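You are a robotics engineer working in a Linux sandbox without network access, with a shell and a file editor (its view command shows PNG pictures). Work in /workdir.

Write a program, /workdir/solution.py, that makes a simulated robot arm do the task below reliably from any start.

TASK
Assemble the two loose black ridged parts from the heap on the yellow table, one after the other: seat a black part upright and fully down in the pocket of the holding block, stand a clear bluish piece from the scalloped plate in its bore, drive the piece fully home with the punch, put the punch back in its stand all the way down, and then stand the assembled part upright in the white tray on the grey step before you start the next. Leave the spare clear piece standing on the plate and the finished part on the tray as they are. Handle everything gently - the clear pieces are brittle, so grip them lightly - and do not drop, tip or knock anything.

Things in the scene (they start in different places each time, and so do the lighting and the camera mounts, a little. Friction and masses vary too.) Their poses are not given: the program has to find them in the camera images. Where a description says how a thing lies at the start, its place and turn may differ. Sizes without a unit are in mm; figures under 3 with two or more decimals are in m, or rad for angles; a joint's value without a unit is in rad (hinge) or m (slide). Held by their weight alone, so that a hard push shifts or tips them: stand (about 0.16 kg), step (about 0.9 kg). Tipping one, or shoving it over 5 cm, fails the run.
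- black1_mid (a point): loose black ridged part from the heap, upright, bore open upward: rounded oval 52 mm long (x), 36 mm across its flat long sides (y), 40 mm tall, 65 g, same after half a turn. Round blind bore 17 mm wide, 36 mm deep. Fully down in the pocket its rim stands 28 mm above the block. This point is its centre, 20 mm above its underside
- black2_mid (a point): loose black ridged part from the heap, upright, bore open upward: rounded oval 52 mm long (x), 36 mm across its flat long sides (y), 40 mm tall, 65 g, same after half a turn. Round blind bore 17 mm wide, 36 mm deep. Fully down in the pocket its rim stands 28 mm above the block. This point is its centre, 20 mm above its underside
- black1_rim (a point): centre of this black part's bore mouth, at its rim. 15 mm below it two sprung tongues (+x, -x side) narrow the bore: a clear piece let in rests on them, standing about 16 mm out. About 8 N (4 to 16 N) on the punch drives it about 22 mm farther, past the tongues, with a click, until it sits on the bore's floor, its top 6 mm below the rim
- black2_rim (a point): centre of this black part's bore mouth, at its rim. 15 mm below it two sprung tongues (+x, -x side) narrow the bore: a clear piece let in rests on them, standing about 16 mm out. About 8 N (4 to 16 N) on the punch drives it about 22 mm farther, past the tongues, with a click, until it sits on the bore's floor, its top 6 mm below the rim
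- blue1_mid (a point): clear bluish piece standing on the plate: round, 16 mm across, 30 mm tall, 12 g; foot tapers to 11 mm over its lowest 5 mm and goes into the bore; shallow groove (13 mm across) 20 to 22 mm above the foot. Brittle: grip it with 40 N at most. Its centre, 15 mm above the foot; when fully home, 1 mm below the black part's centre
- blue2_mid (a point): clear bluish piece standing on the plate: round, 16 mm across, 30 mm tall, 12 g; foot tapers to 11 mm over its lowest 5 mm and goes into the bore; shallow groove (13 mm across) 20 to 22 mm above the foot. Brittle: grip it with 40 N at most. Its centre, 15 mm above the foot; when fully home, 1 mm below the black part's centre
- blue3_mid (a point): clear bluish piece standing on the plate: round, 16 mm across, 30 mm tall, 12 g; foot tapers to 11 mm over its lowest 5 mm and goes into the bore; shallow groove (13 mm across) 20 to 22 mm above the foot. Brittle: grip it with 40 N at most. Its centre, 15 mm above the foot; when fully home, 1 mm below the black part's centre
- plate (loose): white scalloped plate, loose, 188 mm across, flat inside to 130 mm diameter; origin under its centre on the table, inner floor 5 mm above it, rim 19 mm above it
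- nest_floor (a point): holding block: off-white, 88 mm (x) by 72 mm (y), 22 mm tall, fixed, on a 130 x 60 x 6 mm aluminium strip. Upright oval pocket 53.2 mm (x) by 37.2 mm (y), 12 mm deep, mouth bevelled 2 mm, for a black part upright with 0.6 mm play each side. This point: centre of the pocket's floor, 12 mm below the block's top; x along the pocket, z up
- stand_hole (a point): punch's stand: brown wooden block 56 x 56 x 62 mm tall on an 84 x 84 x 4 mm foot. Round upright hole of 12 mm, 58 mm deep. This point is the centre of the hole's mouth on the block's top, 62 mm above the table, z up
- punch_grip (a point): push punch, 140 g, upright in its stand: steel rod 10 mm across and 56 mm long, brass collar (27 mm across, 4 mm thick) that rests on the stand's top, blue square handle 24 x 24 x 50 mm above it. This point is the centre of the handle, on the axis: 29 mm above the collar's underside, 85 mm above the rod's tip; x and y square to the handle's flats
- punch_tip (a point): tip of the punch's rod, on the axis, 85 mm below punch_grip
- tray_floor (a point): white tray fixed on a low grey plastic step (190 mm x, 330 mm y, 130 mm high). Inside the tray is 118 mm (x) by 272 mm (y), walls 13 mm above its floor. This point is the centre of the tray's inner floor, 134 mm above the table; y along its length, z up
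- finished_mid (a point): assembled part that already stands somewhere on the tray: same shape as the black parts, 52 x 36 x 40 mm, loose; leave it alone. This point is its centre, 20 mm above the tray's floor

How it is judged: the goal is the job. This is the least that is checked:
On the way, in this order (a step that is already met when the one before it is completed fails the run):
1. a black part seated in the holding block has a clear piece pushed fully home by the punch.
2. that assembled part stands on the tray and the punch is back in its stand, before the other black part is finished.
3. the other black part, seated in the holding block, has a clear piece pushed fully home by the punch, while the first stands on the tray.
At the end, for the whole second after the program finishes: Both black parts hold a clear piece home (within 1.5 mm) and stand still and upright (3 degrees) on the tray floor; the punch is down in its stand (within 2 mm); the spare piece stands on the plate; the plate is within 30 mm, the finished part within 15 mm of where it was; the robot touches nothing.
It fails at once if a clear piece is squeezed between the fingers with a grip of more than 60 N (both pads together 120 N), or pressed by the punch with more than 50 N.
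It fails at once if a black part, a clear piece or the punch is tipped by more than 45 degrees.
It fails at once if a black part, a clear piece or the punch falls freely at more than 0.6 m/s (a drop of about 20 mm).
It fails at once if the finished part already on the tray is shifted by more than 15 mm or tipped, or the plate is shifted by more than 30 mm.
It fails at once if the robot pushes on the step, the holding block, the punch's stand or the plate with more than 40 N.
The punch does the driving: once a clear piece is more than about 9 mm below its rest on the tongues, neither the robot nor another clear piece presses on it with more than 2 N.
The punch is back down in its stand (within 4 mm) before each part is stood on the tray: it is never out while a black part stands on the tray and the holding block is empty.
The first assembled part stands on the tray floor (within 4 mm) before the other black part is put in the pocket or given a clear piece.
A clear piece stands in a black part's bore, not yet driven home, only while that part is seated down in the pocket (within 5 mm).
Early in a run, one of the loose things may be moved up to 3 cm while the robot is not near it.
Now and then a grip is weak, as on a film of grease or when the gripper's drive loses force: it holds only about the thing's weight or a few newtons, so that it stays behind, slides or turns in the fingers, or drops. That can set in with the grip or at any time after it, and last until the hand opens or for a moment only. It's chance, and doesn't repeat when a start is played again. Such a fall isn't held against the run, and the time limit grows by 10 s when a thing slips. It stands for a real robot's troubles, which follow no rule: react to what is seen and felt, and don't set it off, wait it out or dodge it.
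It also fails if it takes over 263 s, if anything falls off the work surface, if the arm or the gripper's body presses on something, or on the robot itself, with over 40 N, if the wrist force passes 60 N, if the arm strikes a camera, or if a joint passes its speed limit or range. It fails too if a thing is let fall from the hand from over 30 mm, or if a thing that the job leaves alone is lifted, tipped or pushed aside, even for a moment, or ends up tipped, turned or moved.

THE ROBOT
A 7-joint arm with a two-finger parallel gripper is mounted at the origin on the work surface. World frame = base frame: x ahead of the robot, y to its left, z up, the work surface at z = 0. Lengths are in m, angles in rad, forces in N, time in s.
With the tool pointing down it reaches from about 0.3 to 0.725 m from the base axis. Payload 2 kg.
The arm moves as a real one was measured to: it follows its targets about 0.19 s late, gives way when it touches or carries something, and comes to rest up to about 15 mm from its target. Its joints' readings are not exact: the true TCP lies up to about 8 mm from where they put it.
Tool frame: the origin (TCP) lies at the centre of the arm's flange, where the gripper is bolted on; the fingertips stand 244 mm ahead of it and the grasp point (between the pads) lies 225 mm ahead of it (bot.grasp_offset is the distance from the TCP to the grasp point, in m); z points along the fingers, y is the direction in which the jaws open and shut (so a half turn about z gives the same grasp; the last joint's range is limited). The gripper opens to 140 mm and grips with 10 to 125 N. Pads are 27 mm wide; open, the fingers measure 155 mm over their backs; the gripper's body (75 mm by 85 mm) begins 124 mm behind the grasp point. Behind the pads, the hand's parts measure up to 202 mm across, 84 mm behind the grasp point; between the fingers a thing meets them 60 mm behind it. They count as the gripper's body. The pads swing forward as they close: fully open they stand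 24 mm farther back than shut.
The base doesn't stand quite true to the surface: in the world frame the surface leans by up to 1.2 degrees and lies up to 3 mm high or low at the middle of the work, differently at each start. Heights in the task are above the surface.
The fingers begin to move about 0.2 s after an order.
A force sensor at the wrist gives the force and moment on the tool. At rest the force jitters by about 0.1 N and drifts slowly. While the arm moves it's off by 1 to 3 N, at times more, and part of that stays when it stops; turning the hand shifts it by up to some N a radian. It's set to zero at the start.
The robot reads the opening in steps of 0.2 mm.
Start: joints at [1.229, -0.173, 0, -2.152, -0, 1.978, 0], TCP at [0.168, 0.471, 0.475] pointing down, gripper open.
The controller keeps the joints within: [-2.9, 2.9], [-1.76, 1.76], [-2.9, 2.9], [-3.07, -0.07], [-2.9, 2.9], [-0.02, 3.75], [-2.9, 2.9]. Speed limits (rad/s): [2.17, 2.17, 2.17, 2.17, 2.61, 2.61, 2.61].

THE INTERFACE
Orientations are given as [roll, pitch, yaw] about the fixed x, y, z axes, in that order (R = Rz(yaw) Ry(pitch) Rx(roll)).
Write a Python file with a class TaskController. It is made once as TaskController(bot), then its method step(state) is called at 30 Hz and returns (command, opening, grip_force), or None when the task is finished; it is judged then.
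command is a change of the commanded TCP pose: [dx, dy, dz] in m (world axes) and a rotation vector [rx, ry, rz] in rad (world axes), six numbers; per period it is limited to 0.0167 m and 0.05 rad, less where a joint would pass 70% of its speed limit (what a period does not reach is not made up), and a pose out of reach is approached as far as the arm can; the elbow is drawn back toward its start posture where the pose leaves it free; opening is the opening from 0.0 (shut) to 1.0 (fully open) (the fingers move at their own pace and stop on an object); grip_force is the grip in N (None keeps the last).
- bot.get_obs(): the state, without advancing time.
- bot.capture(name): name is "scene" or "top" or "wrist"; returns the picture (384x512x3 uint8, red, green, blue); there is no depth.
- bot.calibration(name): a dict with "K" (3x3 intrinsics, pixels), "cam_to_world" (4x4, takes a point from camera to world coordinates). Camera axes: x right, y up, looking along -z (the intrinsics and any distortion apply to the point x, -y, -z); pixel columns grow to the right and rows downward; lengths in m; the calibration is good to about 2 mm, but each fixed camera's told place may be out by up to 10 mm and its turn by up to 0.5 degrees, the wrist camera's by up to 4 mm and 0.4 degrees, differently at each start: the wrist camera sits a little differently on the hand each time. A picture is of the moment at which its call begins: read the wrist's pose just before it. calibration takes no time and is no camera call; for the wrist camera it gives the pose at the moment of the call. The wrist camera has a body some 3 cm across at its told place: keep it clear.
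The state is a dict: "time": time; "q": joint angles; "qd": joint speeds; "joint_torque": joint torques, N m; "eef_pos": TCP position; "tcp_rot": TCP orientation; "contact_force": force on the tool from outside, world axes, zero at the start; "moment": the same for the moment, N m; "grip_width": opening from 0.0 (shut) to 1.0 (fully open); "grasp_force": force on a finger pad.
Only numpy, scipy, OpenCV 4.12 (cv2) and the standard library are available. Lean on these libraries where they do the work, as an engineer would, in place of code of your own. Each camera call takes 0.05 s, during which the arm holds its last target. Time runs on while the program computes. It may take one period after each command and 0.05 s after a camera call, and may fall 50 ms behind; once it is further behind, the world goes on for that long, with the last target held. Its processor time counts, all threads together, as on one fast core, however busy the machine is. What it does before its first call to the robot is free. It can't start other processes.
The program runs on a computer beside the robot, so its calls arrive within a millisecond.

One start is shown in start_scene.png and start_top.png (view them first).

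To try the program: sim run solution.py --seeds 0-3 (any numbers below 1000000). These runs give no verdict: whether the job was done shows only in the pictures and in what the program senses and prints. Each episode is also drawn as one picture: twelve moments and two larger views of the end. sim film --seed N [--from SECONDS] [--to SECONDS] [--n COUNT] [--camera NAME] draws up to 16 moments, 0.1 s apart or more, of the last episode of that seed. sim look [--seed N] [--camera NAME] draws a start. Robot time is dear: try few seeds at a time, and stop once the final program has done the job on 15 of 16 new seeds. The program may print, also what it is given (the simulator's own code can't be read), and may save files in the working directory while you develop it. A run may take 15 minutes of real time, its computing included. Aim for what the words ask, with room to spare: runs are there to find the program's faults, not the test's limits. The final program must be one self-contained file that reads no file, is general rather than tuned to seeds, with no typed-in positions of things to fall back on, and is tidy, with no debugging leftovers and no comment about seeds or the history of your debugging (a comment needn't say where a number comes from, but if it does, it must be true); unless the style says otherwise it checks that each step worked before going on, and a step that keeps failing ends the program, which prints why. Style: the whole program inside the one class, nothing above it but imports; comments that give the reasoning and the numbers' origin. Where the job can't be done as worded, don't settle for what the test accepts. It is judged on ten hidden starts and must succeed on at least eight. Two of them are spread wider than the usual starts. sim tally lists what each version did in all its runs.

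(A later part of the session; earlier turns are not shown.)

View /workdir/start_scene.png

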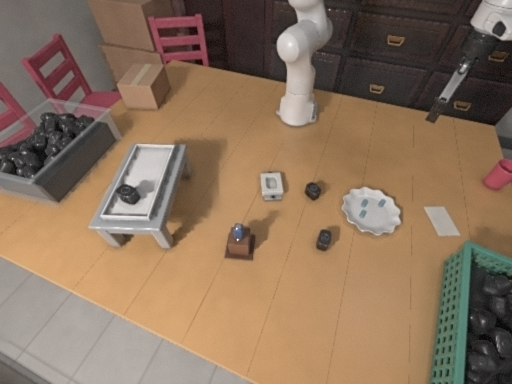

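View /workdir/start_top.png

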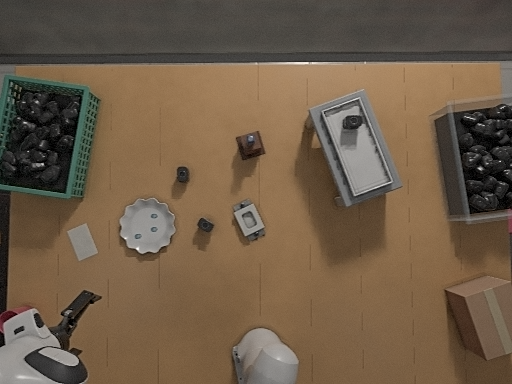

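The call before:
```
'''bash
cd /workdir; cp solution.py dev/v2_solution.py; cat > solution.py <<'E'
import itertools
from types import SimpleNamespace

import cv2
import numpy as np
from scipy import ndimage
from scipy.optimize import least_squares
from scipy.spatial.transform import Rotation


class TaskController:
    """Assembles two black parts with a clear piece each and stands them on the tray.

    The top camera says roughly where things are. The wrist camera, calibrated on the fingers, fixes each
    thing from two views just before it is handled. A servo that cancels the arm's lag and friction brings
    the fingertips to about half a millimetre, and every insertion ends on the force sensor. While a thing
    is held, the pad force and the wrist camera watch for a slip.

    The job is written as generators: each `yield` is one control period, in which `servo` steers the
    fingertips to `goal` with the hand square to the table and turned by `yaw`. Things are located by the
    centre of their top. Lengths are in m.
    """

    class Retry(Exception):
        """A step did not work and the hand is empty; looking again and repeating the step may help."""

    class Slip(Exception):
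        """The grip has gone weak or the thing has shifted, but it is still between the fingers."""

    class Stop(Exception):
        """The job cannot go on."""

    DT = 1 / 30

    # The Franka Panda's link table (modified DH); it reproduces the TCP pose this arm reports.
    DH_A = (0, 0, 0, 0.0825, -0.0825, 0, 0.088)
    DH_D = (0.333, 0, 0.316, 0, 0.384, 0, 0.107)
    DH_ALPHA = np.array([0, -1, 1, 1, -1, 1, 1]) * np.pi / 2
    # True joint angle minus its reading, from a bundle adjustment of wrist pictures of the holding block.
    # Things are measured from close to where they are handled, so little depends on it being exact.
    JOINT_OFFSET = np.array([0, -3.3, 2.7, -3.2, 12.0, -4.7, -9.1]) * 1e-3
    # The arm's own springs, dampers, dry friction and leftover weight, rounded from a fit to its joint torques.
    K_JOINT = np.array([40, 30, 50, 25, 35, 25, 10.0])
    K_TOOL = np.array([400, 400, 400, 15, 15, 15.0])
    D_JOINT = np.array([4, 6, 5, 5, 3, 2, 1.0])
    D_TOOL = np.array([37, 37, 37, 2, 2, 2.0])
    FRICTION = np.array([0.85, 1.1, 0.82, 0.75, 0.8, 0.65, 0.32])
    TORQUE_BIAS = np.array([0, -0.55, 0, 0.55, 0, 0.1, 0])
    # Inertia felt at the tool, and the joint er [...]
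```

            ends = np.abs(outward[:, 0]) > 0.8
            points, outward = points[ends], outward[ends]
            points[outward[:, 0] < 0, 2] = self.PIECE_H - 0.005
        marks = held.top + [0, 0, self.TIP] + np.outer(shifts, [0, 0, 1])[:, None] + points

        def fall(image, inner, outer):
            a, b = (self.sample(image, self.project(view.K, self.mount, marks + d * outward)) for d in (inner, outer))
            return a - b

        if held.kind is self.PART:
            score = np.tanh((fall(view.grey, 0, -0.0012) + fall(view.grey, 0, 0.0012)) / 30)
        elif held.kind is self.PUNCH:
            score = np.tanh(fall(view.grey, -0.0012, 0.0012) / 30)
        else:
            # Bluer than any background, but darker than some and brighter than others.
            score = (np.tanh(fall(view.blue, -0.0012, 0.0012) / 30)
                     * np.tanh(np.abs(fall(view.grey, -0.0006, 0.0006)) / 15))
        best = shifts[score.mean(1).argmax()]
        if held.mark_at is None:
            held.mark_at = best
        held.slid, held.seen_at = best - held.mark_at, view.time
        held.foot = held.gripped_foot + [0, 0, held.slid * (abs(held.slid) > 0.7 * held.kind.slack)]

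    def grip_is_weak(self):
        return self.state["grasp_force"] < 0.7 * self.held.kind.force

    def check_grip(self, heed_slip=True):
        """Raise Retry if the held thing is gone, and Slip once for each new sign of slipping."""
        held = self.held
        if not held:
            return
        if self.width < 0.45 * held.kind.width:
            self.held = None
            self.note_left(held.kind, self.tips)
            raise self.Retry(f"the {held.name} slipped out of the fingers")
        weak = self.grip_is_weak()
        held.weak = held.weak and weak
        if weak > held.weak or abs(held.slid - held.heeded) > held.kind.slack:
            self.grip_force = held.kind.firmest
            if heed_slip:
                held.weak, held.heeded = weak, held.slid
                self.say(f"the {held.name} slips: {self.state['grasp_force']:.0f} N, slid {held.slid * 1e3:.0f} mm")
                raise self.Slip

    def steady(self):
        """After a slip: stop, and see where the thing is now."""
        yield from self.brake()
        yield from self.wait(0.1)
        self.check_grip(heed_slip=False)
        self.glance()
        self.held.heeded = self.held.slid

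    def tips_for(self, foot, yaw):
        """Where the fingertips must be for the held thing's foot to be at `foot`."""
        return foot - self.hand_rotation(yaw) @ self.held.foot

    @property
    def foot(self):
        return self.tips + self.hand[:3, :3] @ self.held.foot

    # ------------------------------------------------------------------ going to look at things

    def view_from_above(self, point, clearance=0.05, yaw=None):
        """Put the camera straight over a point, where the fingers hide little around it."""
        if yaw is None:
            # The fingers are 67 mm beyond the camera; for far things they swing aside to stay within reach.
            yaw = self.bearing(point) + (1.3 if np.linalg.norm(point[:2]) > 0.66 else 0.0)
        place = point + self.hand_rotation(yaw) @ [-self.mount[0, 3], 0, -clearance]
        yield from self.travel(self.on_table(place, max(self.height(place), self.safe_height(place, place))), yaw)
        yield from self.settle(0.003)
        return self.look()

    def view_between_fingers(self, point, yaw, clearance=0.016):
        yield from self.travel(point + clearance * self.up, yaw)
        yield from self.await_opening()
        yield from self.settle(0.002)
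        return self.look()

    def close_look(self, name, outline, thing, first, yaw, clearance=0.016):
        """Hover over a thing and fix its place, height included, from this view and the first together."""
        second = yield from self.view_between_fingers(thing.point, yaw, clearance)
        thing = self.fit_thing(outline, [first, second], thing.point, thing.yaw, (0.01, 0.01, 0.01, 0.1),
                               reaches=(5, 3, 2, 1.5))
        if thing.quality < 0.55:
            raise self.Retry(f"two views of the {name} disagree")
        return thing

    def find_block(self):
        self.set_opening(self.PART.opening)
        seen_from_top = self.block.point
        yaw = self.nearest_angle(self.block.yaw, self.bearing(seen_from_top), np.pi)
        first = yield from self.view_from_above(seen_from_top, 0.06, yaw)
        self.block = yield from self.close_look("holding block", self.block_outline, self.see_block(first), first,
                                                yaw, clearance=0.04)
        self.block.yaw = self.nearest_angle(self.block.yaw, yaw, np.pi)
        self.note_height("block", self.block.point, self.BLOCK_H)
        # The block is fixed, so it also shows how far out the top camera is.
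        shift = (self.block.point - seen_from_top) * [1, 1, 0]
        self.plate, self.hole, self.tray.point = self.plate + shift, self.hole + shift, self.tray.point + shift
        self.loose_parts = sorted((part + shift for part in self.loose_parts),
                                  key=lambda part: self.apart(part, self.block.point))

    def find_part(self):
        self.set_opening(self.PART.opening)
        first = yield from self.view_from_above(self.work)
        part = min(self.see_parts(first, self.work, 0.09), key=lambda part: self.apart(part.point, self.work))
        if any(self.apart(part.point, other.point) < 0.02 for other in self.tray_parts):
            raise self.Retry("the black part is not where it fell")
        self.work = part.point
        yaw = self.nearest_angle(part.yaw, self.bearing(part.point), np.pi)
        part = yield from self.close_look("black part", self.part_outline, part, first, yaw)
        part.yaw, self.work = self.nearest_angle(part.yaw, yaw, np.pi), part.point
        return part

    def part_in_pocket(self):
        """The black part if it is seen seated in the pocket, else None."""
        if self.apart(self.work, self.block.point) > 0.005:
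            return None
        self.set_opening(self.PART.opening)
        rim = self.block.point + (self.PART_H - self.POCKET) * self.up
        view = yield from self.view_between_fingers(rim, self.block.yaw)
        part = self.fit_thing(self.part_outline, [view], rim, self.block.yaw, (0.003, 0.003, 0.0003, 0.03))
        # Seen at this slant, a part that stands 12 mm too high seems 3 mm out of place.
        return part if part.quality > 0.55 and np.linalg.norm(part.point - rim) < 0.0019 else None

    def find_piece(self):
        self.set_opening(self.PIECE.opening)
        on_plate = self.stray_piece is None
        near = self.on_table(self.plate, self.PLATE_FLOOR + self.PIECE_H) if on_plate else self.stray_piece
        first = yield from self.view_from_above(near, 0.06)
        pieces = self.see_pieces(first, near, 0.1)

        def merit(choice):
            """Room between the open pads and the other pieces, then little turning and a short way."""
            piece, yaw = choice
            offsets = [np.abs((other.point - piece.point) @ self.upright(yaw))[:2]
                       for other in pieces if other is not piece]
            room = min([0.025] + [np.linalg.norm(np.maximum(offset - [0.0135, 0.0225], 0)) for offset in offsets])
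            way = 0.02 * self.apart(piece.point, self.block.point) if on_plate else self.apart(piece.point, near)
            return room - 0.003 * abs(yaw - self.bearing(near)) - way

        piece, yaw = max(itertools.product(pieces, self.bearing(near) + np.linspace(-1.5, 1.5, 13)), key=merit)
        piece = yield from self.close_look("clear piece", self.piece_outline, piece, first, yaw)
        piece.yaw = yaw
        if on_plate:
            self.note_height("plate", piece.point, self.PLATE_FLOOR + self.PIECE_H)
        return piece

    def find_punch(self):
        self.set_opening(self.PUNCH.opening)
        rise = (self.PUNCH_H - self.ROD) * self.up
        near = self.on_table(self.hole, self.STAND_H) + rise
        first = yield from self.view_from_above(near, 0.035)
        punch = self.see_punch(first, near, 0.055)
        self.hole = punch.point - rise
        yaw = self.nearest_angle(punch.yaw, (self.yaw + self.block.yaw) / 2, np.pi / 2)
        punch = yield from self.close_look("punch", self.punch_outline, punch, first, yaw)
        if abs(punch.point[2] - near[2]) > 0.012:
            raise self.Retry("the punch is not down in its stand")
        punch.yaw, self.hole = self.nearest_angle(punch.yaw, yaw, np.pi / 2), punch.point - rise
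        self.note_height("stand", self.hole, self.STAND_H)
        return punch

    def find_tray(self):
        """Once, before the first delivery: fix the tray and the finished part, with the tray across the picture."""
        if self.tray_parts:
            return
        self.set_opening(self.PART.opening)
        floor = self.on_table(self.tray.point, self.TRAY_H)
        yaw = self.nearest_angle(self.tray.yaw + np.pi / 2, self.bearing(floor) + 1.5, np.pi)
        view = yield from self.view_from_above(floor, self.PART_H + 0.04, yaw)
        tray = self.fit_thing(self.tray_outline, [view], floor, self.tray.yaw, (0.02, 0.02, 1e-4, 0.1),
                              reaches=(20, 12, 6, 3, 2))
        if tray.quality < 0.4:
            raise self.Retry("the tray is not clearly seen")
        self.tray = tray
        self.tray_parts = [part for part in self.see_parts(view, tray.point + self.PART_H * self.up, 0.13)
                           if abs((part.point - tray.point) @ self.upright(tray.yaw)[:, 1]) < 0.06]

    # ------------------------------------------------------------------ recognising things in a wrist picture

    def see_block(self, view):
        # With its strip it is the one large colourless patch here, and symmetric about its centre.
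        pixels, points = self.plan_view(view, self.block.point, 0.1, 0.001)
        red, _, blue = cv2.split(self.sample(view.image, pixels))
        blob = self.likeliest(self.blobs((blue > 0.75 * red) & (self.sample(view.free, pixels) > 0), points, 31),
                              0.125, 0.072, "holding block")
        return self.fit_thing(self.block_outline, [view], blob.point, self.block.yaw, (0.01, 0.01, 0.005, 0.1),
                              reaches=(10, 5, 2.5, 1.5))

    def see_parts(self, view, near, radius):
        """Upright black parts, known by the bright ring around a dark bore."""
        pixels, points = self.plan_view(view, near, radius + 0.013, 0.001)
        grey = self.sample(view.grey, pixels)
        score = self.match_round(grey, (8.7, 11, 13), (40, 110, 65)) * (cv2.blur(grey, (25, 25)) < 120)
        parts = []
        for point in self.peaks(view, score, pixels, points, 0.5)[:6]:
            yaw = self.best_yaw(view, "grey", self.DARK_INSIDE, self.oval(), point, np.pi)
            parts.append(self.fit_thing(self.part_outline, [view], point, yaw, (0.01, 0.01, 0.004, 0.1)))
        return self.clearly_seen(parts, 0.62, "upright black part")

    def see_pieces(self, view, near, radius):
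        middle = 0.012 * self.up
        pieces = [self.fit_thing(self.piece_outline, [view], point + middle, 0.0, (0.01, 0.01, 0.0005, 1e-4))
                  for point in self.blue_spots(view, near - middle, radius, 11, 8)[:6]]
        return self.clearly_seen(pieces, 0.7, "standing clear piece")

    def see_punch(self, view, near, radius):
        punches = []
        for point in self.blue_spots(view, near, radius, 23, 15)[:2]:
            square = self.rectangle(0.012, 0.012, 8, inset=0.001)
            yaw = self.best_yaw(view, "blue", self.BRIGHT_INSIDE, square, point, np.pi / 2)
            punches.append(self.fit_thing(self.punch_outline, [view], point, yaw, (0.01, 0.01, 0.0005, 0.1)))
        return self.clearly_seen(punches, 0.5, "upright punch")[0]

    def see_hole(self, view):
        """The stand's hole, or where the punch came out of it if it does not show."""
        pixels, points = self.plan_view(view, self.hole, 0.025, 0.001)
        score = self.match_round(self.sample(view.grey, pixels), (6, 9), (30, 100))
        for point in self.peaks(view, score, pixels, points, 0.6)[:2]:
            hole = self.fit_thing(self.hole_outline, [view], point, 0.0, (0.003, 0.003, 1e-4, 1e-4), reaches=(2, 1.5))
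            if hole.quality > 0.7:
                return hole.point
        return self.hole

    def see_piece_in_bore(self, view):
        """Whether a blue patch about as large as a piece's end is centred over the black part's bore."""
        centre = self.work + 0.01 * self.up
        pixels, points = self.plan_view(view, centre, 0.016, 0.001)
        blue = self.sample(view.blue, pixels)
        patch = blue > max(blue.max() / 2, 10)
        return 100 < patch.sum() < 450 and self.apart(points[patch].mean(0), centre) < 0.0035

    def clearly_seen(self, things, quality, name):
        things = [thing for thing in things if thing.quality > quality]
        if not things:
            raise self.Retry(f"no {name} is in sight")
        return things

    def blue_spots(self, view, near, radius, size, least):
        """Places where a patch `size` mm wide is bluer than its surroundings, and not merely less orange."""
        pixels, points = self.plan_view(view, near, radius + 0.015, 0.001)
        blue = self.sample(view.blue, pixels)
        patch = cv2.blur(blue, (size, size))
        around = cv2.medianBlur(np.uint8(np.clip(blue + 128, 0, 255)), 3 * size + 2) - 128.0
        return self.peaks(view, (patch - around) * (patch > np.minimum(around / 2, 0)), pixels, points, least)

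    def peaks(self, view, score, pixels, points, least):
        """Local maxima of a plan-view score, clear of the hand, best first."""
        score = score * self.sample(view.free, pixels)
        found = np.argwhere((score == ndimage.maximum_filter(score, 21)) & (score > least))
        return [points[r, c] for r, c in sorted(found, key=lambda rc: -score[rc[0], rc[1]])]

    @staticmethod
    def match_round(image, radii, shades):
        """Normalised correlation with concentric discs (radii in grid steps), at every grid point."""
        size = int(radii[-1])
        distance = np.hypot(*np.mgrid[-size:size + 1, -size:size + 1])
        template = cv2.GaussianBlur(np.float32(shades)[np.searchsorted(radii[:-1], distance)], (0, 0), 0.8)
        return np.pad(cv2.matchTemplate(image, template, cv2.TM_CCOEFF_NORMED), size)

    def best_yaw(self, view, channel, kind, curve, point, period):
        """Try turns of a curve about `point` and return the one that lies best on the picture's edges."""
        points, outward = curve
        yaws = np.arange(0, period, 0.05)
        rotations = np.array([self.upright(yaw).T for yaw in yaws])
        inner, outer = (self.project(view.K, view.pose, point + (points + d * outward) @ rotations)
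                        for d in (-0.0015, 0.0015))
        image = getattr(view, channel)
        rise = kind * (self.sample(image, outer) - self.sample(image, inner)) * self.sample(view.free, outer)
        return yaws[np.clip(rise, -25, 25).sum(1).argmax()]

    # ------------------------------------------------------------------ outlines
    # Each lists (picture channel, look, points, outward normals) in the thing's frame, as seen from `eye`.

    def block_outline(self, eye):
        return [("light", self.BRIGHT_INSIDE, *self.rectangle(0.044, 0.036, 16))]

    def part_outline(self, eye):
        points, outward = self.oval()
        # Where the ridged wall shows, the top's edge is black on black.
        clear = ((eye - points) * outward).sum(1) < 0
        return [("light", self.BRIGHT_LINE, *self.circle(self.RING_R)),
                ("light", self.DARK_INSIDE, points[clear], outward[clear])]

    def piece_outline(self, eye):
        top, outward = self.circle(0.008)
        # The silhouette is the top's edge on the far side, and where the foot's taper begins on the near side.
        near = ((eye - top) * outward).sum(1) > 0
        return [("light", self.DARK_INSIDE, top - np.outer(near, [0, 0, self.PIECE_H - 0.005]), outward)]

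    def punch_outline(self, eye):
        return [("light", self.BRIGHT_INSIDE, *self.circle(self.CAP_R)),
                ("blue", self.BRIGHT_INSIDE, *self.rectangle(0.0116, 0.0116, 8, z=-0.002, inset=0.003))]

    def hole_outline(self, eye):
        return [("light", self.DARK_INSIDE, *self.circle(0.006))]

    def tray_outline(self, eye):
        # The grey step against the orange table; the tray is fixed in its middle.
        return [("blue", self.BRIGHT_INSIDE, *self.rectangle(0.165, 0.095, 24, self.STEP_H - self.TRAY_H, 0.01))]

    @staticmethod
    def circle(radius, count=32):
        angle = np.arange(count) * 2 * np.pi / count
        outward = np.c_[np.cos(angle), np.sin(angle), np.zeros(count)]
        return radius * outward, outward

    @staticmethod
    def rectangle(a, b, count, z=0.0, inset=0.004):
        sides = [((inset - a, s * b, z), (a - inset, s * b, z), (0, s, 0)) for s in (1, -1)]
        sides += [((s * a, inset - b, z), (s * a, b - inset, z), (s, 0, 0)) for s in (1, -1)]
        return (np.vstack([np.linspace(start, end, count) for start, end, _ in sides]),
                np.repeat([outward for *_, outward in sides], count, axis=0))

    @staticmethod
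    def oval(count=48):
        """A black part's top: in the pictures it is a superellipse of power 4, half a millimetre inside the ridges."""
        angle = (np.arange(count) + 0.5) * 2 * np.pi / count
        ray, half = np.c_[np.cos(angle), np.sin(angle)], np.array([0.0255, 0.0175])
        points = ray / (((ray / half) ** 4).sum(1) ** 0.25)[:, None]
        outward = points ** 3 / half ** 4
        outward /= np.linalg.norm(outward, axis=1)[:, None]
        return np.c_[points, np.zeros(count)], np.c_[outward, np.zeros(count)]

    # ------------------------------------------------------------------ fitting outlines to pictures

    def fit_thing(self, outline, views, point, yaw, spread=(0.01, 0.01, 0.001, 0.1), reaches=(4, 2.5, 1.5)):
        """Fit an upright thing's x, y, z and yaw, each believed to within `spread` beforehand.

        Blur makes bright things look larger, so each curve may also grow or shrink a little.
        """
        curves, rotation = [], self.upright(yaw)
        for view in views:
            eye = (view.pose[:3, 3] - point) @ rotation
            for index, (channel, kind, points, outward) in enumerate(outline(eye)):
                pixels = self.project(view.K, view.pose, point + points @ rotation.T)
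                seen = self.sample(view.free, pixels[None])[0] > 0 if len(points) else []
                if np.sum(seen) < 2:
                    continue

                def place(x, grow=0.0, view=view, points=points[seen], outward=outward[seen], index=index):
                    grown = points + (grow + x[4 + index]) * outward
                    return self.project(view.K, view.pose, x[:3] + grown @ self.upright(x[3]).T)

                curves.append((getattr(view, channel), kind, place))
        if not curves:
            return SimpleNamespace(point=point, yaw=yaw, quality=0.0)
        x, quality = self.fit(curves, np.r_[point, yaw, 0, 0], np.r_[spread, 0.0002, 0.0002], reaches)
        return SimpleNamespace(point=x[:3], yaw=x[3], quality=quality)

    def fit(self, curves, guess, spread, reaches):
        """Fit parameters so that curves lie on a picture's edges; returns them and the share of points that do.

        A curve is (image, look, place), where place(x, grow) gives its pixels. Edges are sought ever nearer.
        """
        x = guess
        for reach in reaches:
            found = []
            for image, kind, place in curves:
                pixels = place(x)
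                normals = place(x, 1e-4) - pixels
                normals /= np.linalg.norm(normals, axis=1)[:, None]
                found.append((place, normals, *self.find_edges(image, pixels, normals, kind, reach)))

            def misses(x):
                return np.concatenate([((place(x) - edge) * normals).sum(1) for place, normals, edge, _ in found])

            # An edge is good to about 0.3 pixel, which sets the weight of the prior.
            weights = np.concatenate([weight for *_, weight in found])
            x = least_squares(lambda x: np.r_[misses(x) * weights, 0.3 * (x - guess) / spread], x, x_scale=spread,
                              loss="soft_l1" if reach > 3 else "cauchy", f_scale=0.4, max_nfev=10).x
        return x, np.mean((np.abs(misses(x)) < 0.8) & (weights > 0.4))

    def find_edges(self, image, pixels, normals, kind, reach):
        """The strongest edge or line within `reach` pixels along each normal, and a weight from its contrast."""
        steps = np.arange(-reach - 2.5, reach + 2.6, 0.5)
        profile = self.sample(image, pixels[:, None] + steps[:, None] * normals[:, None])
        if kind == self.BRIGHT_LINE:
            strength = profile[:, 4:-4] - np.maximum(profile[:, :-8], profile[:, 8:])
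            shape = 2 * profile[:, 4:-4] - profile[:, 1:-7] - profile[:, 7:-1]
        else:
            strength = shape = kind * (profile[:, 5:-3] - profile[:, 3:-5])
        rows, best = np.arange(len(pixels)), shape[:, 1:-1].argmax(1) + 1
        a, b, c = (shape[rows, best + i] for i in (-1, 0, 1))
        offset = steps[best + 4] + 0.25 * np.clip((a - c) / np.minimum(a - 2 * b + c, -1e-6), -2, 2)
        contrast = strength[rows, best] / (np.abs(profile[rows, best + 4]) + 3)
        return pixels + offset[:, None] * normals, np.clip(contrast / 0.1, 0, 1)

    # ------------------------------------------------------------------ cameras

    def snap(self, name):
        state, told = self.bot.get_obs(), self.bot.calibration(name)
        image = self.bot.capture(name).astype(np.float32)
        view = SimpleNamespace(image=image, K=np.array(told["K"]), pose=np.array(told["cam_to_world"]),
                               time=state["time"], q=state["q"], width=state["grip_width"] * self.STROKE)
        # Brightness is sharper than colour, and edges sit truest in linear light.
        view.grey = cv2.cvtColor(image, cv2.COLOR_RGB2GRAY)
        view.light = cv2.GaussianBlur(255 * (view.grey / 255) ** 2.2, (0, 0), 0.7)
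        view.blue = cv2.GaussianBlur(image[..., 2] - image[..., 0], (0, 0), 0.7)
        return view

    def look(self):
        """A wrist picture with its calibrated pose, and a mask that is 0 where the hand is in the way."""
        view = self.snap("wrist")
        view.pose = self.kinematics(view.q + self.JOINT_OFFSET)[0] @ self.mount
        hidden = np.zeros(view.grey.shape, np.uint8)
        half, tip = view.width / 2, self.pad_tip(view.width)
        pad = ((-0.013, 0.013), (half, half + 0.008), (tip, tip - 0.07))
        links = ((-0.022, 0.02), (half + 0.002, half + 0.06), (tip - 0.06, tip - 0.15))
        body = ((-0.02, 0.02), (0, 0.06), (0.088, 0.07))
        for (xs, ys, zs), side in itertools.product((pad, links, body), (1, -1)):
            corners = self.project(view.K, self.mount, np.array(list(itertools.product(xs, side * np.array(ys), zs))))
            cv2.fillConvexPoly(hidden, cv2.convexHull(corners.astype(np.int32)), 1)
        view.free = 1 - cv2.dilate(hidden, np.ones((5, 5), np.uint8))
        return view

    @staticmethod
    def project(K, pose, points):
        local = (points - pose[:3, 3]) @ pose[:3, :3] * [1, -1, -1]
        return local[..., :2] / local[..., 2:] * K.diagonal()[:2] + K[:2, 2]

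    @staticmethod
    def sample(image, pixels):
        pixels = pixels.astype(np.float32)
        return cv2.remap(image, pixels[..., 0], pixels[..., 1], cv2.INTER_CUBIC)

    def plan_view(self, view, centre, half, pitch):
        """Pixels and world points of a level grid about `centre`; columns run along x, rows along y."""
        x, y = np.meshgrid(*(np.arange(-h, h + pitch / 2, pitch) for h in np.broadcast_to(half, 2)))
        points = centre + np.dstack([x, y]) @ self.level[:, :2].T
        return self.project(view.K, view.pose, points), points

    def pad_tip(self, width):
        """The pads swing on 100 mm links, which puts them the stated 24 mm back when fully open."""
        return self.TIP - 0.1 * (0.9988 - np.sqrt(1 - (width / 0.2 - 0.049) ** 2))

    def calibrate_wrist(self):
        """Find where the camera sits on the hand from the pads' outlines at three openings."""
        views = []
        for width in (0.14, 0.09, 0.045):
            self.set_opening(width)
            yield from self.await_opening()
            yield from self.wait(0.15)
            views.append(self.snap("wrist"))
        told = np.linalg.inv(self.kinematics(views[0].q)[0]) @ views[0].pose

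        def mount(x):
            pose = told.copy()
            pose[:3, 3] += x[:3]
            pose[:3, :3] = self.turn(x[3:]) @ pose[:3, :3]
            return pose

        curves = []
        for view, side in itertools.product(views, (1, -1)):
            # The pad's corners as they appear, from the same bundle adjustment as JOINT_OFFSET.
            near, far, z = -0.01305, 0.01247, self.pad_tip(view.width) + 0.0004 - 0.01 * view.width
            inner = side * (view.width + 0.0007) / 2
            outer = inner + side * 0.00674
            middle = self.project(view.K, told, np.array([0, (inner + outer) / 2, z - 0.01]))
            for start, end, count in (((near + 0.002, inner, z), (far - 0.002, inner, z), 14),
                                      ((near, inner + side * 0.0015, z), (near, outer - side * 0.0015, z), 5),
                                      ((near, outer, z - 0.004), (near, outer, z - 0.04), 12),
                                      ((far, inner, z - 0.004), (far, inner, z - 0.035), 12)):
                points = np.linspace(start, end, count)
                a, b = self.project(view.K, told, points[[0, -1]])
                normal = (b - a)[::-1] * [1, -1]
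                normal *= np.sign(normal @ (a - middle))

                def place(x, grow=0.0, K=view.K, points=points, normal=normal):
                    return self.project(K, mount(x), points) + grow * normal

                curves.append((view.light, self.DARK_INSIDE, place))
        x, quality = self.fit(curves, np.zeros(6), np.array([2, 2, 2, 1.5, 1, 3]) * 1e-3, (10, 6, 3, 2, 1.5))
        if quality < 0.5:
            raise self.Stop("the fingers are not seen well enough to calibrate the wrist camera")
        self.mount = mount(x)

    # ------------------------------------------------------------------ the first survey, from the top camera

    def survey(self):
        """Tell things apart by colour and size. Good to 2 cm, which is enough to go and look at them."""
        view = self.snap("top")
        chart = self.table_map(view, 0.02)
        plates = self.blobs(chart.grey & (chart.shade > 0.65), chart.points, 31)
        self.plate = self.likeliest(plates, 0.186, 0.186, "plate").point
        self.block = self.likeliest(self.islands(chart, chart.grey, 21), 0.128, 0.075, "holding block")
        stand = self.likeliest(self.islands(chart, (chart.hue < 0.78) & (chart.shade < 0.9), 7), 0.08, 0.078, "stand")
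        self.hole = self.on_table(stand.point, self.STAND_H)

        # A shadow is as dark as a black part but keeps the table's colour.
        dark = [blob for blob in self.islands(chart, (chart.warmth < 0.85) & (chart.shade < 0.62), 7)
                if min(self.apart(blob.point, other.point) for other in (stand, self.block)) > 0.07]
        if len(dark) < 2:
            raise self.Stop("two loose black parts are not to be seen")
        dark.sort(key=lambda blob: self.misfit(blob, 0.052, 0.038))
        self.loose_parts = [self.on_table(blob.point, self.PART_H) for blob in dark[:2]]

        chart = self.table_map(view, self.STEP_H)
        step = self.likeliest(self.blobs(chart.grey & (chart.shade > 0.6), chart.points, 41), 0.33, 0.19, "step")
        self.tray = SimpleNamespace(point=self.on_table(step.point, self.TRAY_H), yaw=step.yaw)

    def table_map(self, view, height):
        """The area the arm can reach, at one height, with colours given relative to the table's own."""
        pixels, points = self.plan_view(view, self.on_table((0.52, 0), height), (0.33, 0.68), 0.002)
        red, green, blue = cv2.split(cv2.GaussianBlur(self.sample(view.image, pixels), (0, 0), 1))
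        total = red + green + blue + 10
        warmth, hue = (red - blue) / total, (green - blue) / np.maximum(red - blue, 1)
        wood = warmth > 0.6 * np.percentile(warmth, 75)
        shade, warmth, hue = (a / np.median(a[wood]) for a in (total, warmth, hue))
        return SimpleNamespace(points=points, shade=shade, warmth=warmth, hue=hue, grey=warmth < 0.45,
                               wood=(warmth > 0.75) & (abs(hue - 1) < 0.2))

    def blobs(self, mask, points, opening):
        """Bounding rectangles of a plan-view mask's patches, with holes filled and thin bits removed."""
        disc = cv2.getStructuringElement(cv2.MORPH_ELLIPSE, (opening, opening))
        mask = cv2.morphologyEx(np.uint8(ndimage.binary_fill_holes(mask)), cv2.MORPH_OPEN, disc)
        pitch, found = np.linalg.norm(points[0, 1] - points[0, 0]), []
        for contour in cv2.findContours(mask, cv2.RETR_EXTERNAL, cv2.CHAIN_APPROX_SIMPLE)[0]:
            (column, row), (a, b), angle = cv2.minAreaRect(contour)
            found.append(SimpleNamespace(point=points[0, 0] + self.level @ [column * pitch, row * pitch, 0],
                                         length=(max(a, b) + 1) * pitch, width=(min(a, b) + 1) * pitch,
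                                         yaw=np.radians(angle + 90 * (a < b)), contour=contour))
        return found

    def islands(self, chart, mask, opening):
        """Patches with mostly bare table around them, which leaves out the bins, the tray and the robot."""
        found = []
        for blob in self.blobs(mask, chart.points, opening):
            inside = cv2.drawContours(np.zeros(mask.shape, np.uint8), [blob.contour], 0, 1, -1)
            distance = cv2.distanceTransform(1 - inside, cv2.DIST_L2, 3)
            if chart.wood[(distance > 4) & (distance < 10)].mean() > 0.5 and blob.point[0] > 0.25:
                found.append(blob)
        return found

    @staticmethod
    def misfit(blob, length, width):
        return abs(np.log(blob.length / length)) + abs(np.log(blob.width / width))

    def likeliest(self, blobs, length, width, name):
        blob = min(blobs, key=lambda blob: self.misfit(blob, length, width), default=None)
        if blob is None or self.misfit(blob, length, width) > 0.8:
            raise self.Stop(f"the {name} is not to be seen")
        return blob

    # ------------------------------------------------------------------ motion

    def wait(self, seconds):
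        end = self.state["time"] + seconds
        while self.state["time"] < end - 1e-3:
            yield

    def obstacles(self):
        """(centre, radius, height) of everything the hand may have to pass over."""
        things = [(self.plate, 0.095, self.PLATE_FLOOR + self.PIECE_H), (self.block.point, 0.07, self.BLOCK_H),
                  (self.hole, 0.05, self.STAND_H)]
        if not (self.held and self.held.kind is self.PUNCH):
            things.append((self.hole, 0.02, self.STAND_H + self.PUNCH_H - self.ROD))
        if self.work is not None:
            things.append((self.work, 0.03, self.height(self.work) + self.PIECE_OUT * self.piece_out))
        if self.stray_piece is not None:
            things.append((self.stray_piece, 0.02, self.height(self.stray_piece)))
        things += [(part, 0.03, self.PART_H) for part in self.loose_parts]
        for along, across in itertools.product(np.linspace(-0.13, 0.13, 7), (-0.06, 0, 0.06)):
            # Until the finished part has been seen, it may stand anywhere on the tray.
            top = self.TRAY_H + (self.TRAY_WALL if self.tray_parts or across else self.PART_H)
            things.append((self.tray.point + self.upright(self.tray.yaw) @ [along, across, 0], 0.045, top))
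        return things + [(part.point, 0.03, self.TRAY_H + self.PART_H) for part in self.tray_parts]

    def safe_height(self, a, b):
        """The lowest the fingertips may be on the straight way from a to b."""
        a, b = a[:2], b[:2]
        hang = self.held.foot[2] if self.held else 0.0
        half_open = max(self.width, self.opening * self.STROKE) / 2
        lowest = 0.0
        for centre, radius, top in self.obstacles():
            share = np.clip((centre[:2] - a) @ (b - a) / max((b - a) @ (b - a), 1e-9), 0, 1)
            gap = self.apart(a + share * (b - a), centre) - radius
            # The margins allow for a thing that has been moved 3 cm. The fingers' links stick out farther
            # than the pads, but only from 6 cm above the tips.
            if gap < half_open + 0.045:
                lowest = max(lowest, top + hang + 0.012)
            elif gap < half_open + 0.075 and 0 < share < 1:
                lowest = max(lowest, top - 0.045)
        return lowest

    def travel(self, point, yaw):
        """Go to a point, passing as low over the things on the way as is safe, so that nothing can fall far."""
        cruise = max(self.height(self.goal), self.height(point))
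        if self.apart(point, self.goal) > 0.012 or abs(yaw - self.yaw) > 0.15:
            cruise = max(cruise, self.safe_height(self.goal, point))
        self.touching = False
        yield from self.follow([(self.on_table(self.goal, cruise), self.yaw), (self.on_table(point, cruise), yaw),
                                (point, yaw)], acceleration=0.6 if self.held else 0.8)

    def move(self, point):
        yield from self.follow([(point, self.yaw)])

    def follow(self, waypoints, acceleration=0.8):
        """Minimum-jerk moves of the fingertips through (point, yaw) waypoints, overlapping to round the corners."""
        origin = last = np.r_[self.goal, self.yaw]
        legs, earliest, end = [], 0.0, 0.0
        for point, yaw in waypoints:
            before, last = last, np.r_[point, yaw]
            change = last - before
            length = np.linalg.norm(change[:3])
            if length < 1e-4 and abs(change[3]) < 1e-3:
                continue
            swing = max(abs(change[3]), abs(change[3] - self.bearing(last) + self.bearing(before)))
            reach = abs(np.linalg.norm(last[:2]) - np.linalg.norm(before[:2]))
            # Such a move peaks at 1.875 times its mean speed and at 5.8 length / duration^2. The speeds
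            # (0.33 m/s, 1 rad/s, 0.22 m/s in or out) keep the joints at about half their limits.
            duration = max(1.875 * max(length / 0.33, swing / 1.0, reach / 0.22),
                           np.sqrt(5.8 * length / acceleration), 0.35)
            start = max(earliest, end - 0.3 * duration)
            legs.append((start, duration, change))
            earliest, end = start + 0.7 * duration, start + duration
        time = 0.0
        while time < end:
            time += self.dt
            now = origin.copy()
            for start, duration, change in legs:
                u = min(max((time - start) / duration, 0), 1)
                now += u ** 3 * (10 - 15 * u + 6 * u * u) * change
            self.goal, self.yaw = now[:3], now[3]
            yield
            self.check_grip()

    def brake(self):
        """Bring an interrupted motion smoothly to rest."""
        speed = self.goal_log[-1][2]
        steps = int(max(np.linalg.norm(speed[:3]) / 1.2, abs(speed[5]) / 5) / self.DT)
        for share in np.linspace(1, 0, steps + 2)[1:-1]:
            self.goal = self.goal + share * speed[:3] * self.dt
            self.yaw += share * speed[5] * self.dt
            yield

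    def settle(self, tolerance, patience=0.9):
        yield from self.wait(0.2)
        for _ in range(round(patience / self.DT)):
            self.check_grip()
            still = np.linalg.norm((self.jacobian @ self.state["qd"])[:3]) < 0.004
            if still and self.apart(self.tips, self.goal) < tolerance:
                return
            yield

    def zero_force(self):
        """The sensor's offset changes with every move and turn, so it is taken afresh before each touch."""
        yield from self.wait(0.15)
        self.force_zero = np.mean(self.force_log[-5:], axis=0)

    @property
    def force(self):
        return np.mean(self.force_log[-3:], axis=0) - self.force_zero

    def slide(self, distance, limit, speed=0.02, give=0.002, heed_slip=False):
        """Move up or down until pushed back by `limit` N; True if so stopped.

        Sideways the hand gives way at `give` m/s per newton, so that bevels can guide it. A push stops the
        motion at once but counts only if it lasts, because the sensor errs while the arm moves.
        """
        sense, left, pace, pushed = np.sign(distance), abs(distance), 0.0, 0
        while left > 0:
            force = self.force
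            back = -sense * force @ self.up
            pushed = pushed + 1 if back > (0.6 if pushed else 1) * limit else 0
            if pushed > 4:
                return True
            side = force - (force @ self.up) * self.up
            size = np.linalg.norm(side)
            drift = side / max(size, 1e-6) * min(give * max(size - 1.2, 0), 0.008)
            self.touching = max(back, size) > 1.5
            pace = 0 if pushed else min(speed, pace + 0.15 * self.dt, np.sqrt(0.3 * left) + 0.002)
            advance = min(pace * self.dt, left)
            left -= advance
            self.goal = self.goal + sense * advance * self.up + drift * self.dt
            yield
            self.check_grip(heed_slip)
        return False

    def relax(self):
        """Take the goal back to just above where the hand is, so that it stops pressing."""
        yield from self.wait(0.1)
        change = ((self.tips - self.goal) @ self.up + 0.0003) * self.up
        self.goal, self.touching = self.goal + change, True
        self.goal_log = [(time, (point + change, rotation), speed) for time, (point, rotation), speed in self.goal_log]
        yield from self.wait(0.15)

    # ------------------------------------------------------------------ the servo

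    def start_servo(self):
        self.goal, self.yaw = self.tips, self.bearing(self.hand[:3, 0])
        self.goal_level = self.hand[:3, :3] @ self.hand_rotation(self.yaw).T
        self.goal_log = [(self.state["time"] - self.DT, (self.hand[:3, 3], self.hand[:3, :3]), np.zeros(6))]
        self.sent = (np.array(self.state["eef_pos"]), Rotation.from_euler("xyz", self.state["tcp_rot"]).as_matrix())
        self.elbow_speed, self.learned_bias = np.zeros(7), np.zeros(7)
        self.trim, self.touching = np.zeros(3), False
        self.force_log, self.force_zero = [], np.zeros(3)

    def servo(self):
        """The arm is a spring toward its target, so lead the target by what gives the torque the goal needs."""
        jac, qd, now = self.jacobian, self.state["qd"], self.state["time"]
        inverse = np.linalg.pinv(jac)
        actual = (self.hand[:3, 3], self.hand[:3, :3])

        def difference(a, b):
            return np.r_[a[0] - b[0], self.turn_between(a[1], b[1])]

        self.goal_level = self.turn(0.1 * self.turn_between(self.level, self.goal_level)) @ self.goal_level
        rotation = self.goal_level @ self.turn([0, 0, self.yaw]) * [1, -1, -1]
        position = self.goal - self.TIP * rotation[:, 2]
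        _, last_pose, last_speed = self.goal_log[-1]
        speed = difference((position, rotation), last_pose) / self.dt
        acceleration = (speed - last_speed) / self.dt
        self.goal_log = self.goal_log[-5:] + [(now, (position, rotation), speed)]

        # The error is taken against the goal of 0.12 s ago, the dead time that no lead can remove.
        times, poses, speeds = zip(*self.goal_log)
        shares = [np.interp(now - 0.12, times, row) for row in np.eye(len(times))]
        error = sum(share * difference(pose, actual) for share, pose in zip(shares, poses) if share)
        miss = error[:3] + np.cross(error[3:], self.TIP * rotation[:, 2])

        # The wrist joints stick a little off their goals; the trim lets the others make up for it at the tips.
        if np.linalg.norm(speed[:3]) > 0.06:
            self.trim *= 0.9
        elif not self.touching:
            self.trim = np.clip(self.trim + 2 * self.DT * np.clip(miss, -0.001, 0.001) * [1, 1, 0], -0.002, 0.002)
        # Held back from below, the springs would bend the hand aside. Beyond 1.5 mm the lag is therefore
        # turned into a straight push of 1.3 N per mm.
        blocked = self.touching * max(-miss @ self.up - 0.0015, 0) * self.up
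        error[:3] += self.trim + blocked
        error += 0.055 * (np.dot(shares, speeds) - jac @ qd)

        # Friction is cancelled the way each joint should move, the elbow's own drift included.
        joint_error, joint_speed = inverse @ error, inverse @ speed
        self.elbow_speed += 0.3 * (qd - inverse @ jac @ qd - self.elbow_speed)
        sliding = np.tanh((joint_speed + 1.2 * self.elbow_speed) / 0.003 + joint_error / self.BREAKAWAY_ERROR)
        if not self.touching:
            self.learned_bias = np.clip(self.learned_bias + 0.14 * self.DT * np.tanh(joint_error / 0.0005), -1, 1)
        torque = (self.D_JOINT * joint_speed + 0.2 * inverse @ acceleration
                  + jac.T @ (self.D_TOOL * speed + self.M_TOOL * acceleration - 1300 * np.r_[blocked, 0, 0, 0])
                  + self.FRICTION * (0.9 * sliding + self.learned_bias) + self.TORQUE_BIAS)
        stiffness = np.diag(self.K_JOINT) + jac.T @ (self.K_TOOL[:, None] * jac)
        lead = jac @ (np.linalg.solve(stiffness, torque) - self.JOINT_OFFSET) + 0.85 * error

        # `sent` is the sum of all commands. If the controller ever drops part of one, a large error stays at
        # rest, and is worked off here.
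        if not self.touching and np.abs(speed).max() < 0.01 and np.abs(qd).max() < 0.02:
            lost = error * np.repeat([np.linalg.norm(error[:3]) > 0.002, np.linalg.norm(error[3:]) > 0.012], 3)
            self.sent = (self.sent[0] - 2 * self.DT * lost[:3], self.turn(-2 * self.DT * lost[3:]) @ self.sent[1])

        # Stay inside the limits per period (16.7 mm, 0.05 rad, and 70 % of 2.17 rad/s for a joint), which the
        # controller applies at the commanded posture, ahead of the arm.
        command = difference((position + self.trim + blocked + lead[:3], self.turn(lead[3:]) @ rotation), self.sent)
        ahead = difference(self.sent, actual) + np.clip(command, -0.016, 0.016) / 2
        jac_ahead = self.kinematics(self.state["q"] + self.JOINT_OFFSET + inverse @ ahead)[1]
        command /= max(1, np.linalg.norm(command[:3]) / 0.016, np.linalg.norm(command[3:]) / 0.048,
                       np.abs(np.linalg.pinv(jac_ahead) @ command).max() / 0.042)
        self.sent = (self.sent[0] + command[:3], self.turn(command[3:]) @ self.sent[1])
        return command

    # ------------------------------------------------------------------ geometry

    def kinematics(self, q):
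        """The TCP's pose and Jacobian."""
        pose, axes, origins = np.eye(4), [], []
        for angle, a, d, alpha in zip(q, self.DH_A, self.DH_D, self.DH_ALPHA):
            c, s, ca, sa = np.cos(angle), np.sin(angle), np.cos(alpha), np.sin(alpha)
            pose = pose @ [[c, -s, 0, a], [s * ca, c * ca, -sa, -sa * d], [s * sa, c * sa, ca, ca * d], [0, 0, 0, 1]]
            axes.append(pose[:3, 2])
            origins.append(pose[:3, 3])
        axes = np.array(axes)
        return pose, np.vstack([np.cross(axes, pose[:3, 3] - origins).T, axes.T])

    def note_height(self, name, point, height):
        """Refit the table's plane with one more point of known height above it."""
        if abs(self.height(point) - height) > 0.012:
            return
        self.heights[name] = (point[0] - 0.5, point[1], point[2] - height)
        x, y, z = np.array(list(self.heights.values())).T
        # Heights are seen to about 1 mm; the prior is the stated 3 mm and a typical lean of 0.7 degrees.
        rows = np.vstack([np.c_[np.ones_like(x), x, y] / 0.001, np.diag([1 / 0.003, 1 / 0.012, 1 / 0.012])])
        self.table = np.linalg.lstsq(rows, np.r_[z / 0.001, 0, 0, 0], rcond=None)[0]
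        self.level = self.turn([self.table[2], -self.table[1], 0])

    def on_table(self, xy, height=0.0):
        return np.array([xy[0], xy[1], self.table @ [1, xy[0] - 0.5, xy[1]] + height])

    def height(self, point):
        return point[2] - self.on_table(point)[2]

    def upright(self, yaw):
        return self.level @ self.turn([0, 0, yaw])

    def hand_rotation(self, yaw):
        return self.upright(yaw) * [1, -1, -1]

    def apart(self, a, b):
        """Distance along the table."""
        if len(a) < 3 or len(b) < 3:
            return np.linalg.norm(a[:2] - b[:2])
        return np.linalg.norm(((a - b) @ self.level)[:2])

    @property
    def up(self):
        return self.level[:, 2]

    @property
    def tips(self):
        return self.hand[:3, 3] + self.TIP * self.hand[:3, 2]

    @property
    def width(self):
        return self.state["grip_width"] * self.STROKE

    @staticmethod
    def turn(vector):
        return cv2.Rodrigues(np.asarray(vector, float))[0]

    @staticmethod
    def turn_between(a, b):
        return Rotation.from_matrix(a @ b.T).as_rotvec()

    @staticmethod
    def nearest_angle(angle, wanted, period):
        return wanted + (angle - wanted + period / 2) % period - period / 2

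    @staticmethod
    def bearing(point):
        return np.arctan2(point[1], point[0])
E
cat >> dev/wrap.py <<'E'
    def dbg(s,t): s._said.append((s.state['time'],t));print('  . %.1f %s'%(s.state['time'],t))
    def fit_thing(s,outline,views,point,yaw,*a,**k):
        r=super().fit_thing(outline,views,point,yaw,*a,**k);f=_sys._getframe(1)
        if f.f_code.co_name=='<listcomp>': f=f.f_back
        s.dbg('FIT %s %s q %.2f d %s h %.1f at %s'%(f.f_code.co_name,outline.__name__[:-8],r.quality,np.round((r.point-point)*1e3,1),s.height(r.point)*1e3,np.round(r.point[:2]*1e3)));return r
    def insert(s,mouth,*a,**k):
        yield from super().insert(mouth,*a,**k);s.dbg('IN %s %s slid %.1f'%(s.held.name,np.round((s.foot-mouth)*1e3,1),s.held.slid*1e3))
    def press(s):
        yield from super().press();s.dbg('PRESS %s F %.1f'%(np.round((s.foot-s.work)*1e3,1),s.force[2]))
    def tray_spot(s):
        p=super().tray_spot();R=s.upright(s.tray.yaw);s.dbg('SPOT %s others %s'%(np.round(((p-s.tray.point)@R)[:2]*1e3),[np.round(((o.point-s.tray.point)@R)[:2]*1e3).tolist() for o in s.tray_parts]));return p
E
cat > dev/go.sh <<'E'
cd /workdir; cat solution.py dev/wrap.py $2 > dev/run.py; sim run dev/run.py --seeds $1 2>&1 | tee -a dev/all.log > dev/last.log; grep -vE "FIT|drawn|\. [0-9.]+ (IN|PRESS|SPOT)" dev/last.log
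E
cat > dev/t.py <<'E'
from off import *
for i in('2c2f','0aa4','0bfa','9f57','9572','adb4','312a','4682','4cb0','7916','5434'):
    log,shots,said=load(i);c,b=calibrated([s for s in shots if 'calibrate' in s[0]]);b.load(shots[0]);c.survey()
    s=[s for s in shots if 'find_block' in s[0]][0];b.load(s);bl=c.see_block(c.look());o=[(bl.point-c.block.point)*1e3,bl.quality,c.mount[:3,3]*1e3]
    rim=bl.point+[0,0,.028]
    for s in shots:
        if s[0].endswith('load_piece/view_between_fingers/look') or s[0].endswith('load_piece/view_between_fingers'):
            b.load(s);c.level=s[4]['level'];v=c.look();c.work=rim;ce=rim+.01*c.up;px,pts=c.plan_view(v,ce,.016,.001);bb=c.sample(v.blue,px);pa=bb>max(bb.max()/2,10);o+=[pa.sum(),(pts[pa].mean(0)-ce)[:2]*1e3]
    print(i,*o)
E
timeout 300 python3 dev/t.py; awk 'length>120' solution.py
```

```text
2c2f [-0.99  3.65  1.06] 1.0 [-68.39  -1.84  20.92] 241 [ 1.67 -0.61] 235 [1.49 0.26]
0aa4 [ 2.51 -7.84  6.78] 1.0 [-66.6   -0.39  22.74] 239 [-0.32 -0.45] 236 [-0.28 -0.43]
0bfa [-8.23 -6.6   3.7 ] 1.0 [-67.88   1.42  21.89] 208 [ 1.75 -0.16] 220 [1.76 0.31]
9f57 [ 4.04 -9.05  4.75] 0.984375 [-68.53   0.81  20.34] 201 [0.99 0.26] 198 [0.58 0.25]
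9572 [-0.02 -4.51 -1.64] 1.0 [-66.23  -3.93  22.11] 218 [ 0.56 -1.22] 210 [ 0.8  -1.32]
adb4 [5.85 7.12 6.41] 1.0 [-69.2   -1.15  21.86] 212 [ 0.8  -0.33] 208 [ 1.4  -0.07]
312a [ 9.04 -9.33  3.16] 1.0 [-64.78  -0.7   22.53] 240 [ 0.38 -1.01] 238 [ 0.65 -0.45]
4682 [-3.12 -4.71  4.07] 1.0 [-69.53   0.31  22.61] 239 [ 0.69 -0.5 ] 229 [ 0.17 -0.65]
4cb0 [-8.38 -5.05  5.51] 1.0 [-68.04   0.87  21.1 ] 207 [ 1.06 -0.05] 204 [ 0.88 -0.47]
7916 [ 2.35 -1.79  4.48] 1.0 [-69.09  -2.05  17.6 ] 229 [ 0.47 -0.58] 224 [ 1.1  -0.25]
5434 [11.89 -0.08 -0.82] 0.984375 [-70.05   0.47  18.1 ] 241 [ 0.31 -1.57] 236 [1.15 0.11]
```

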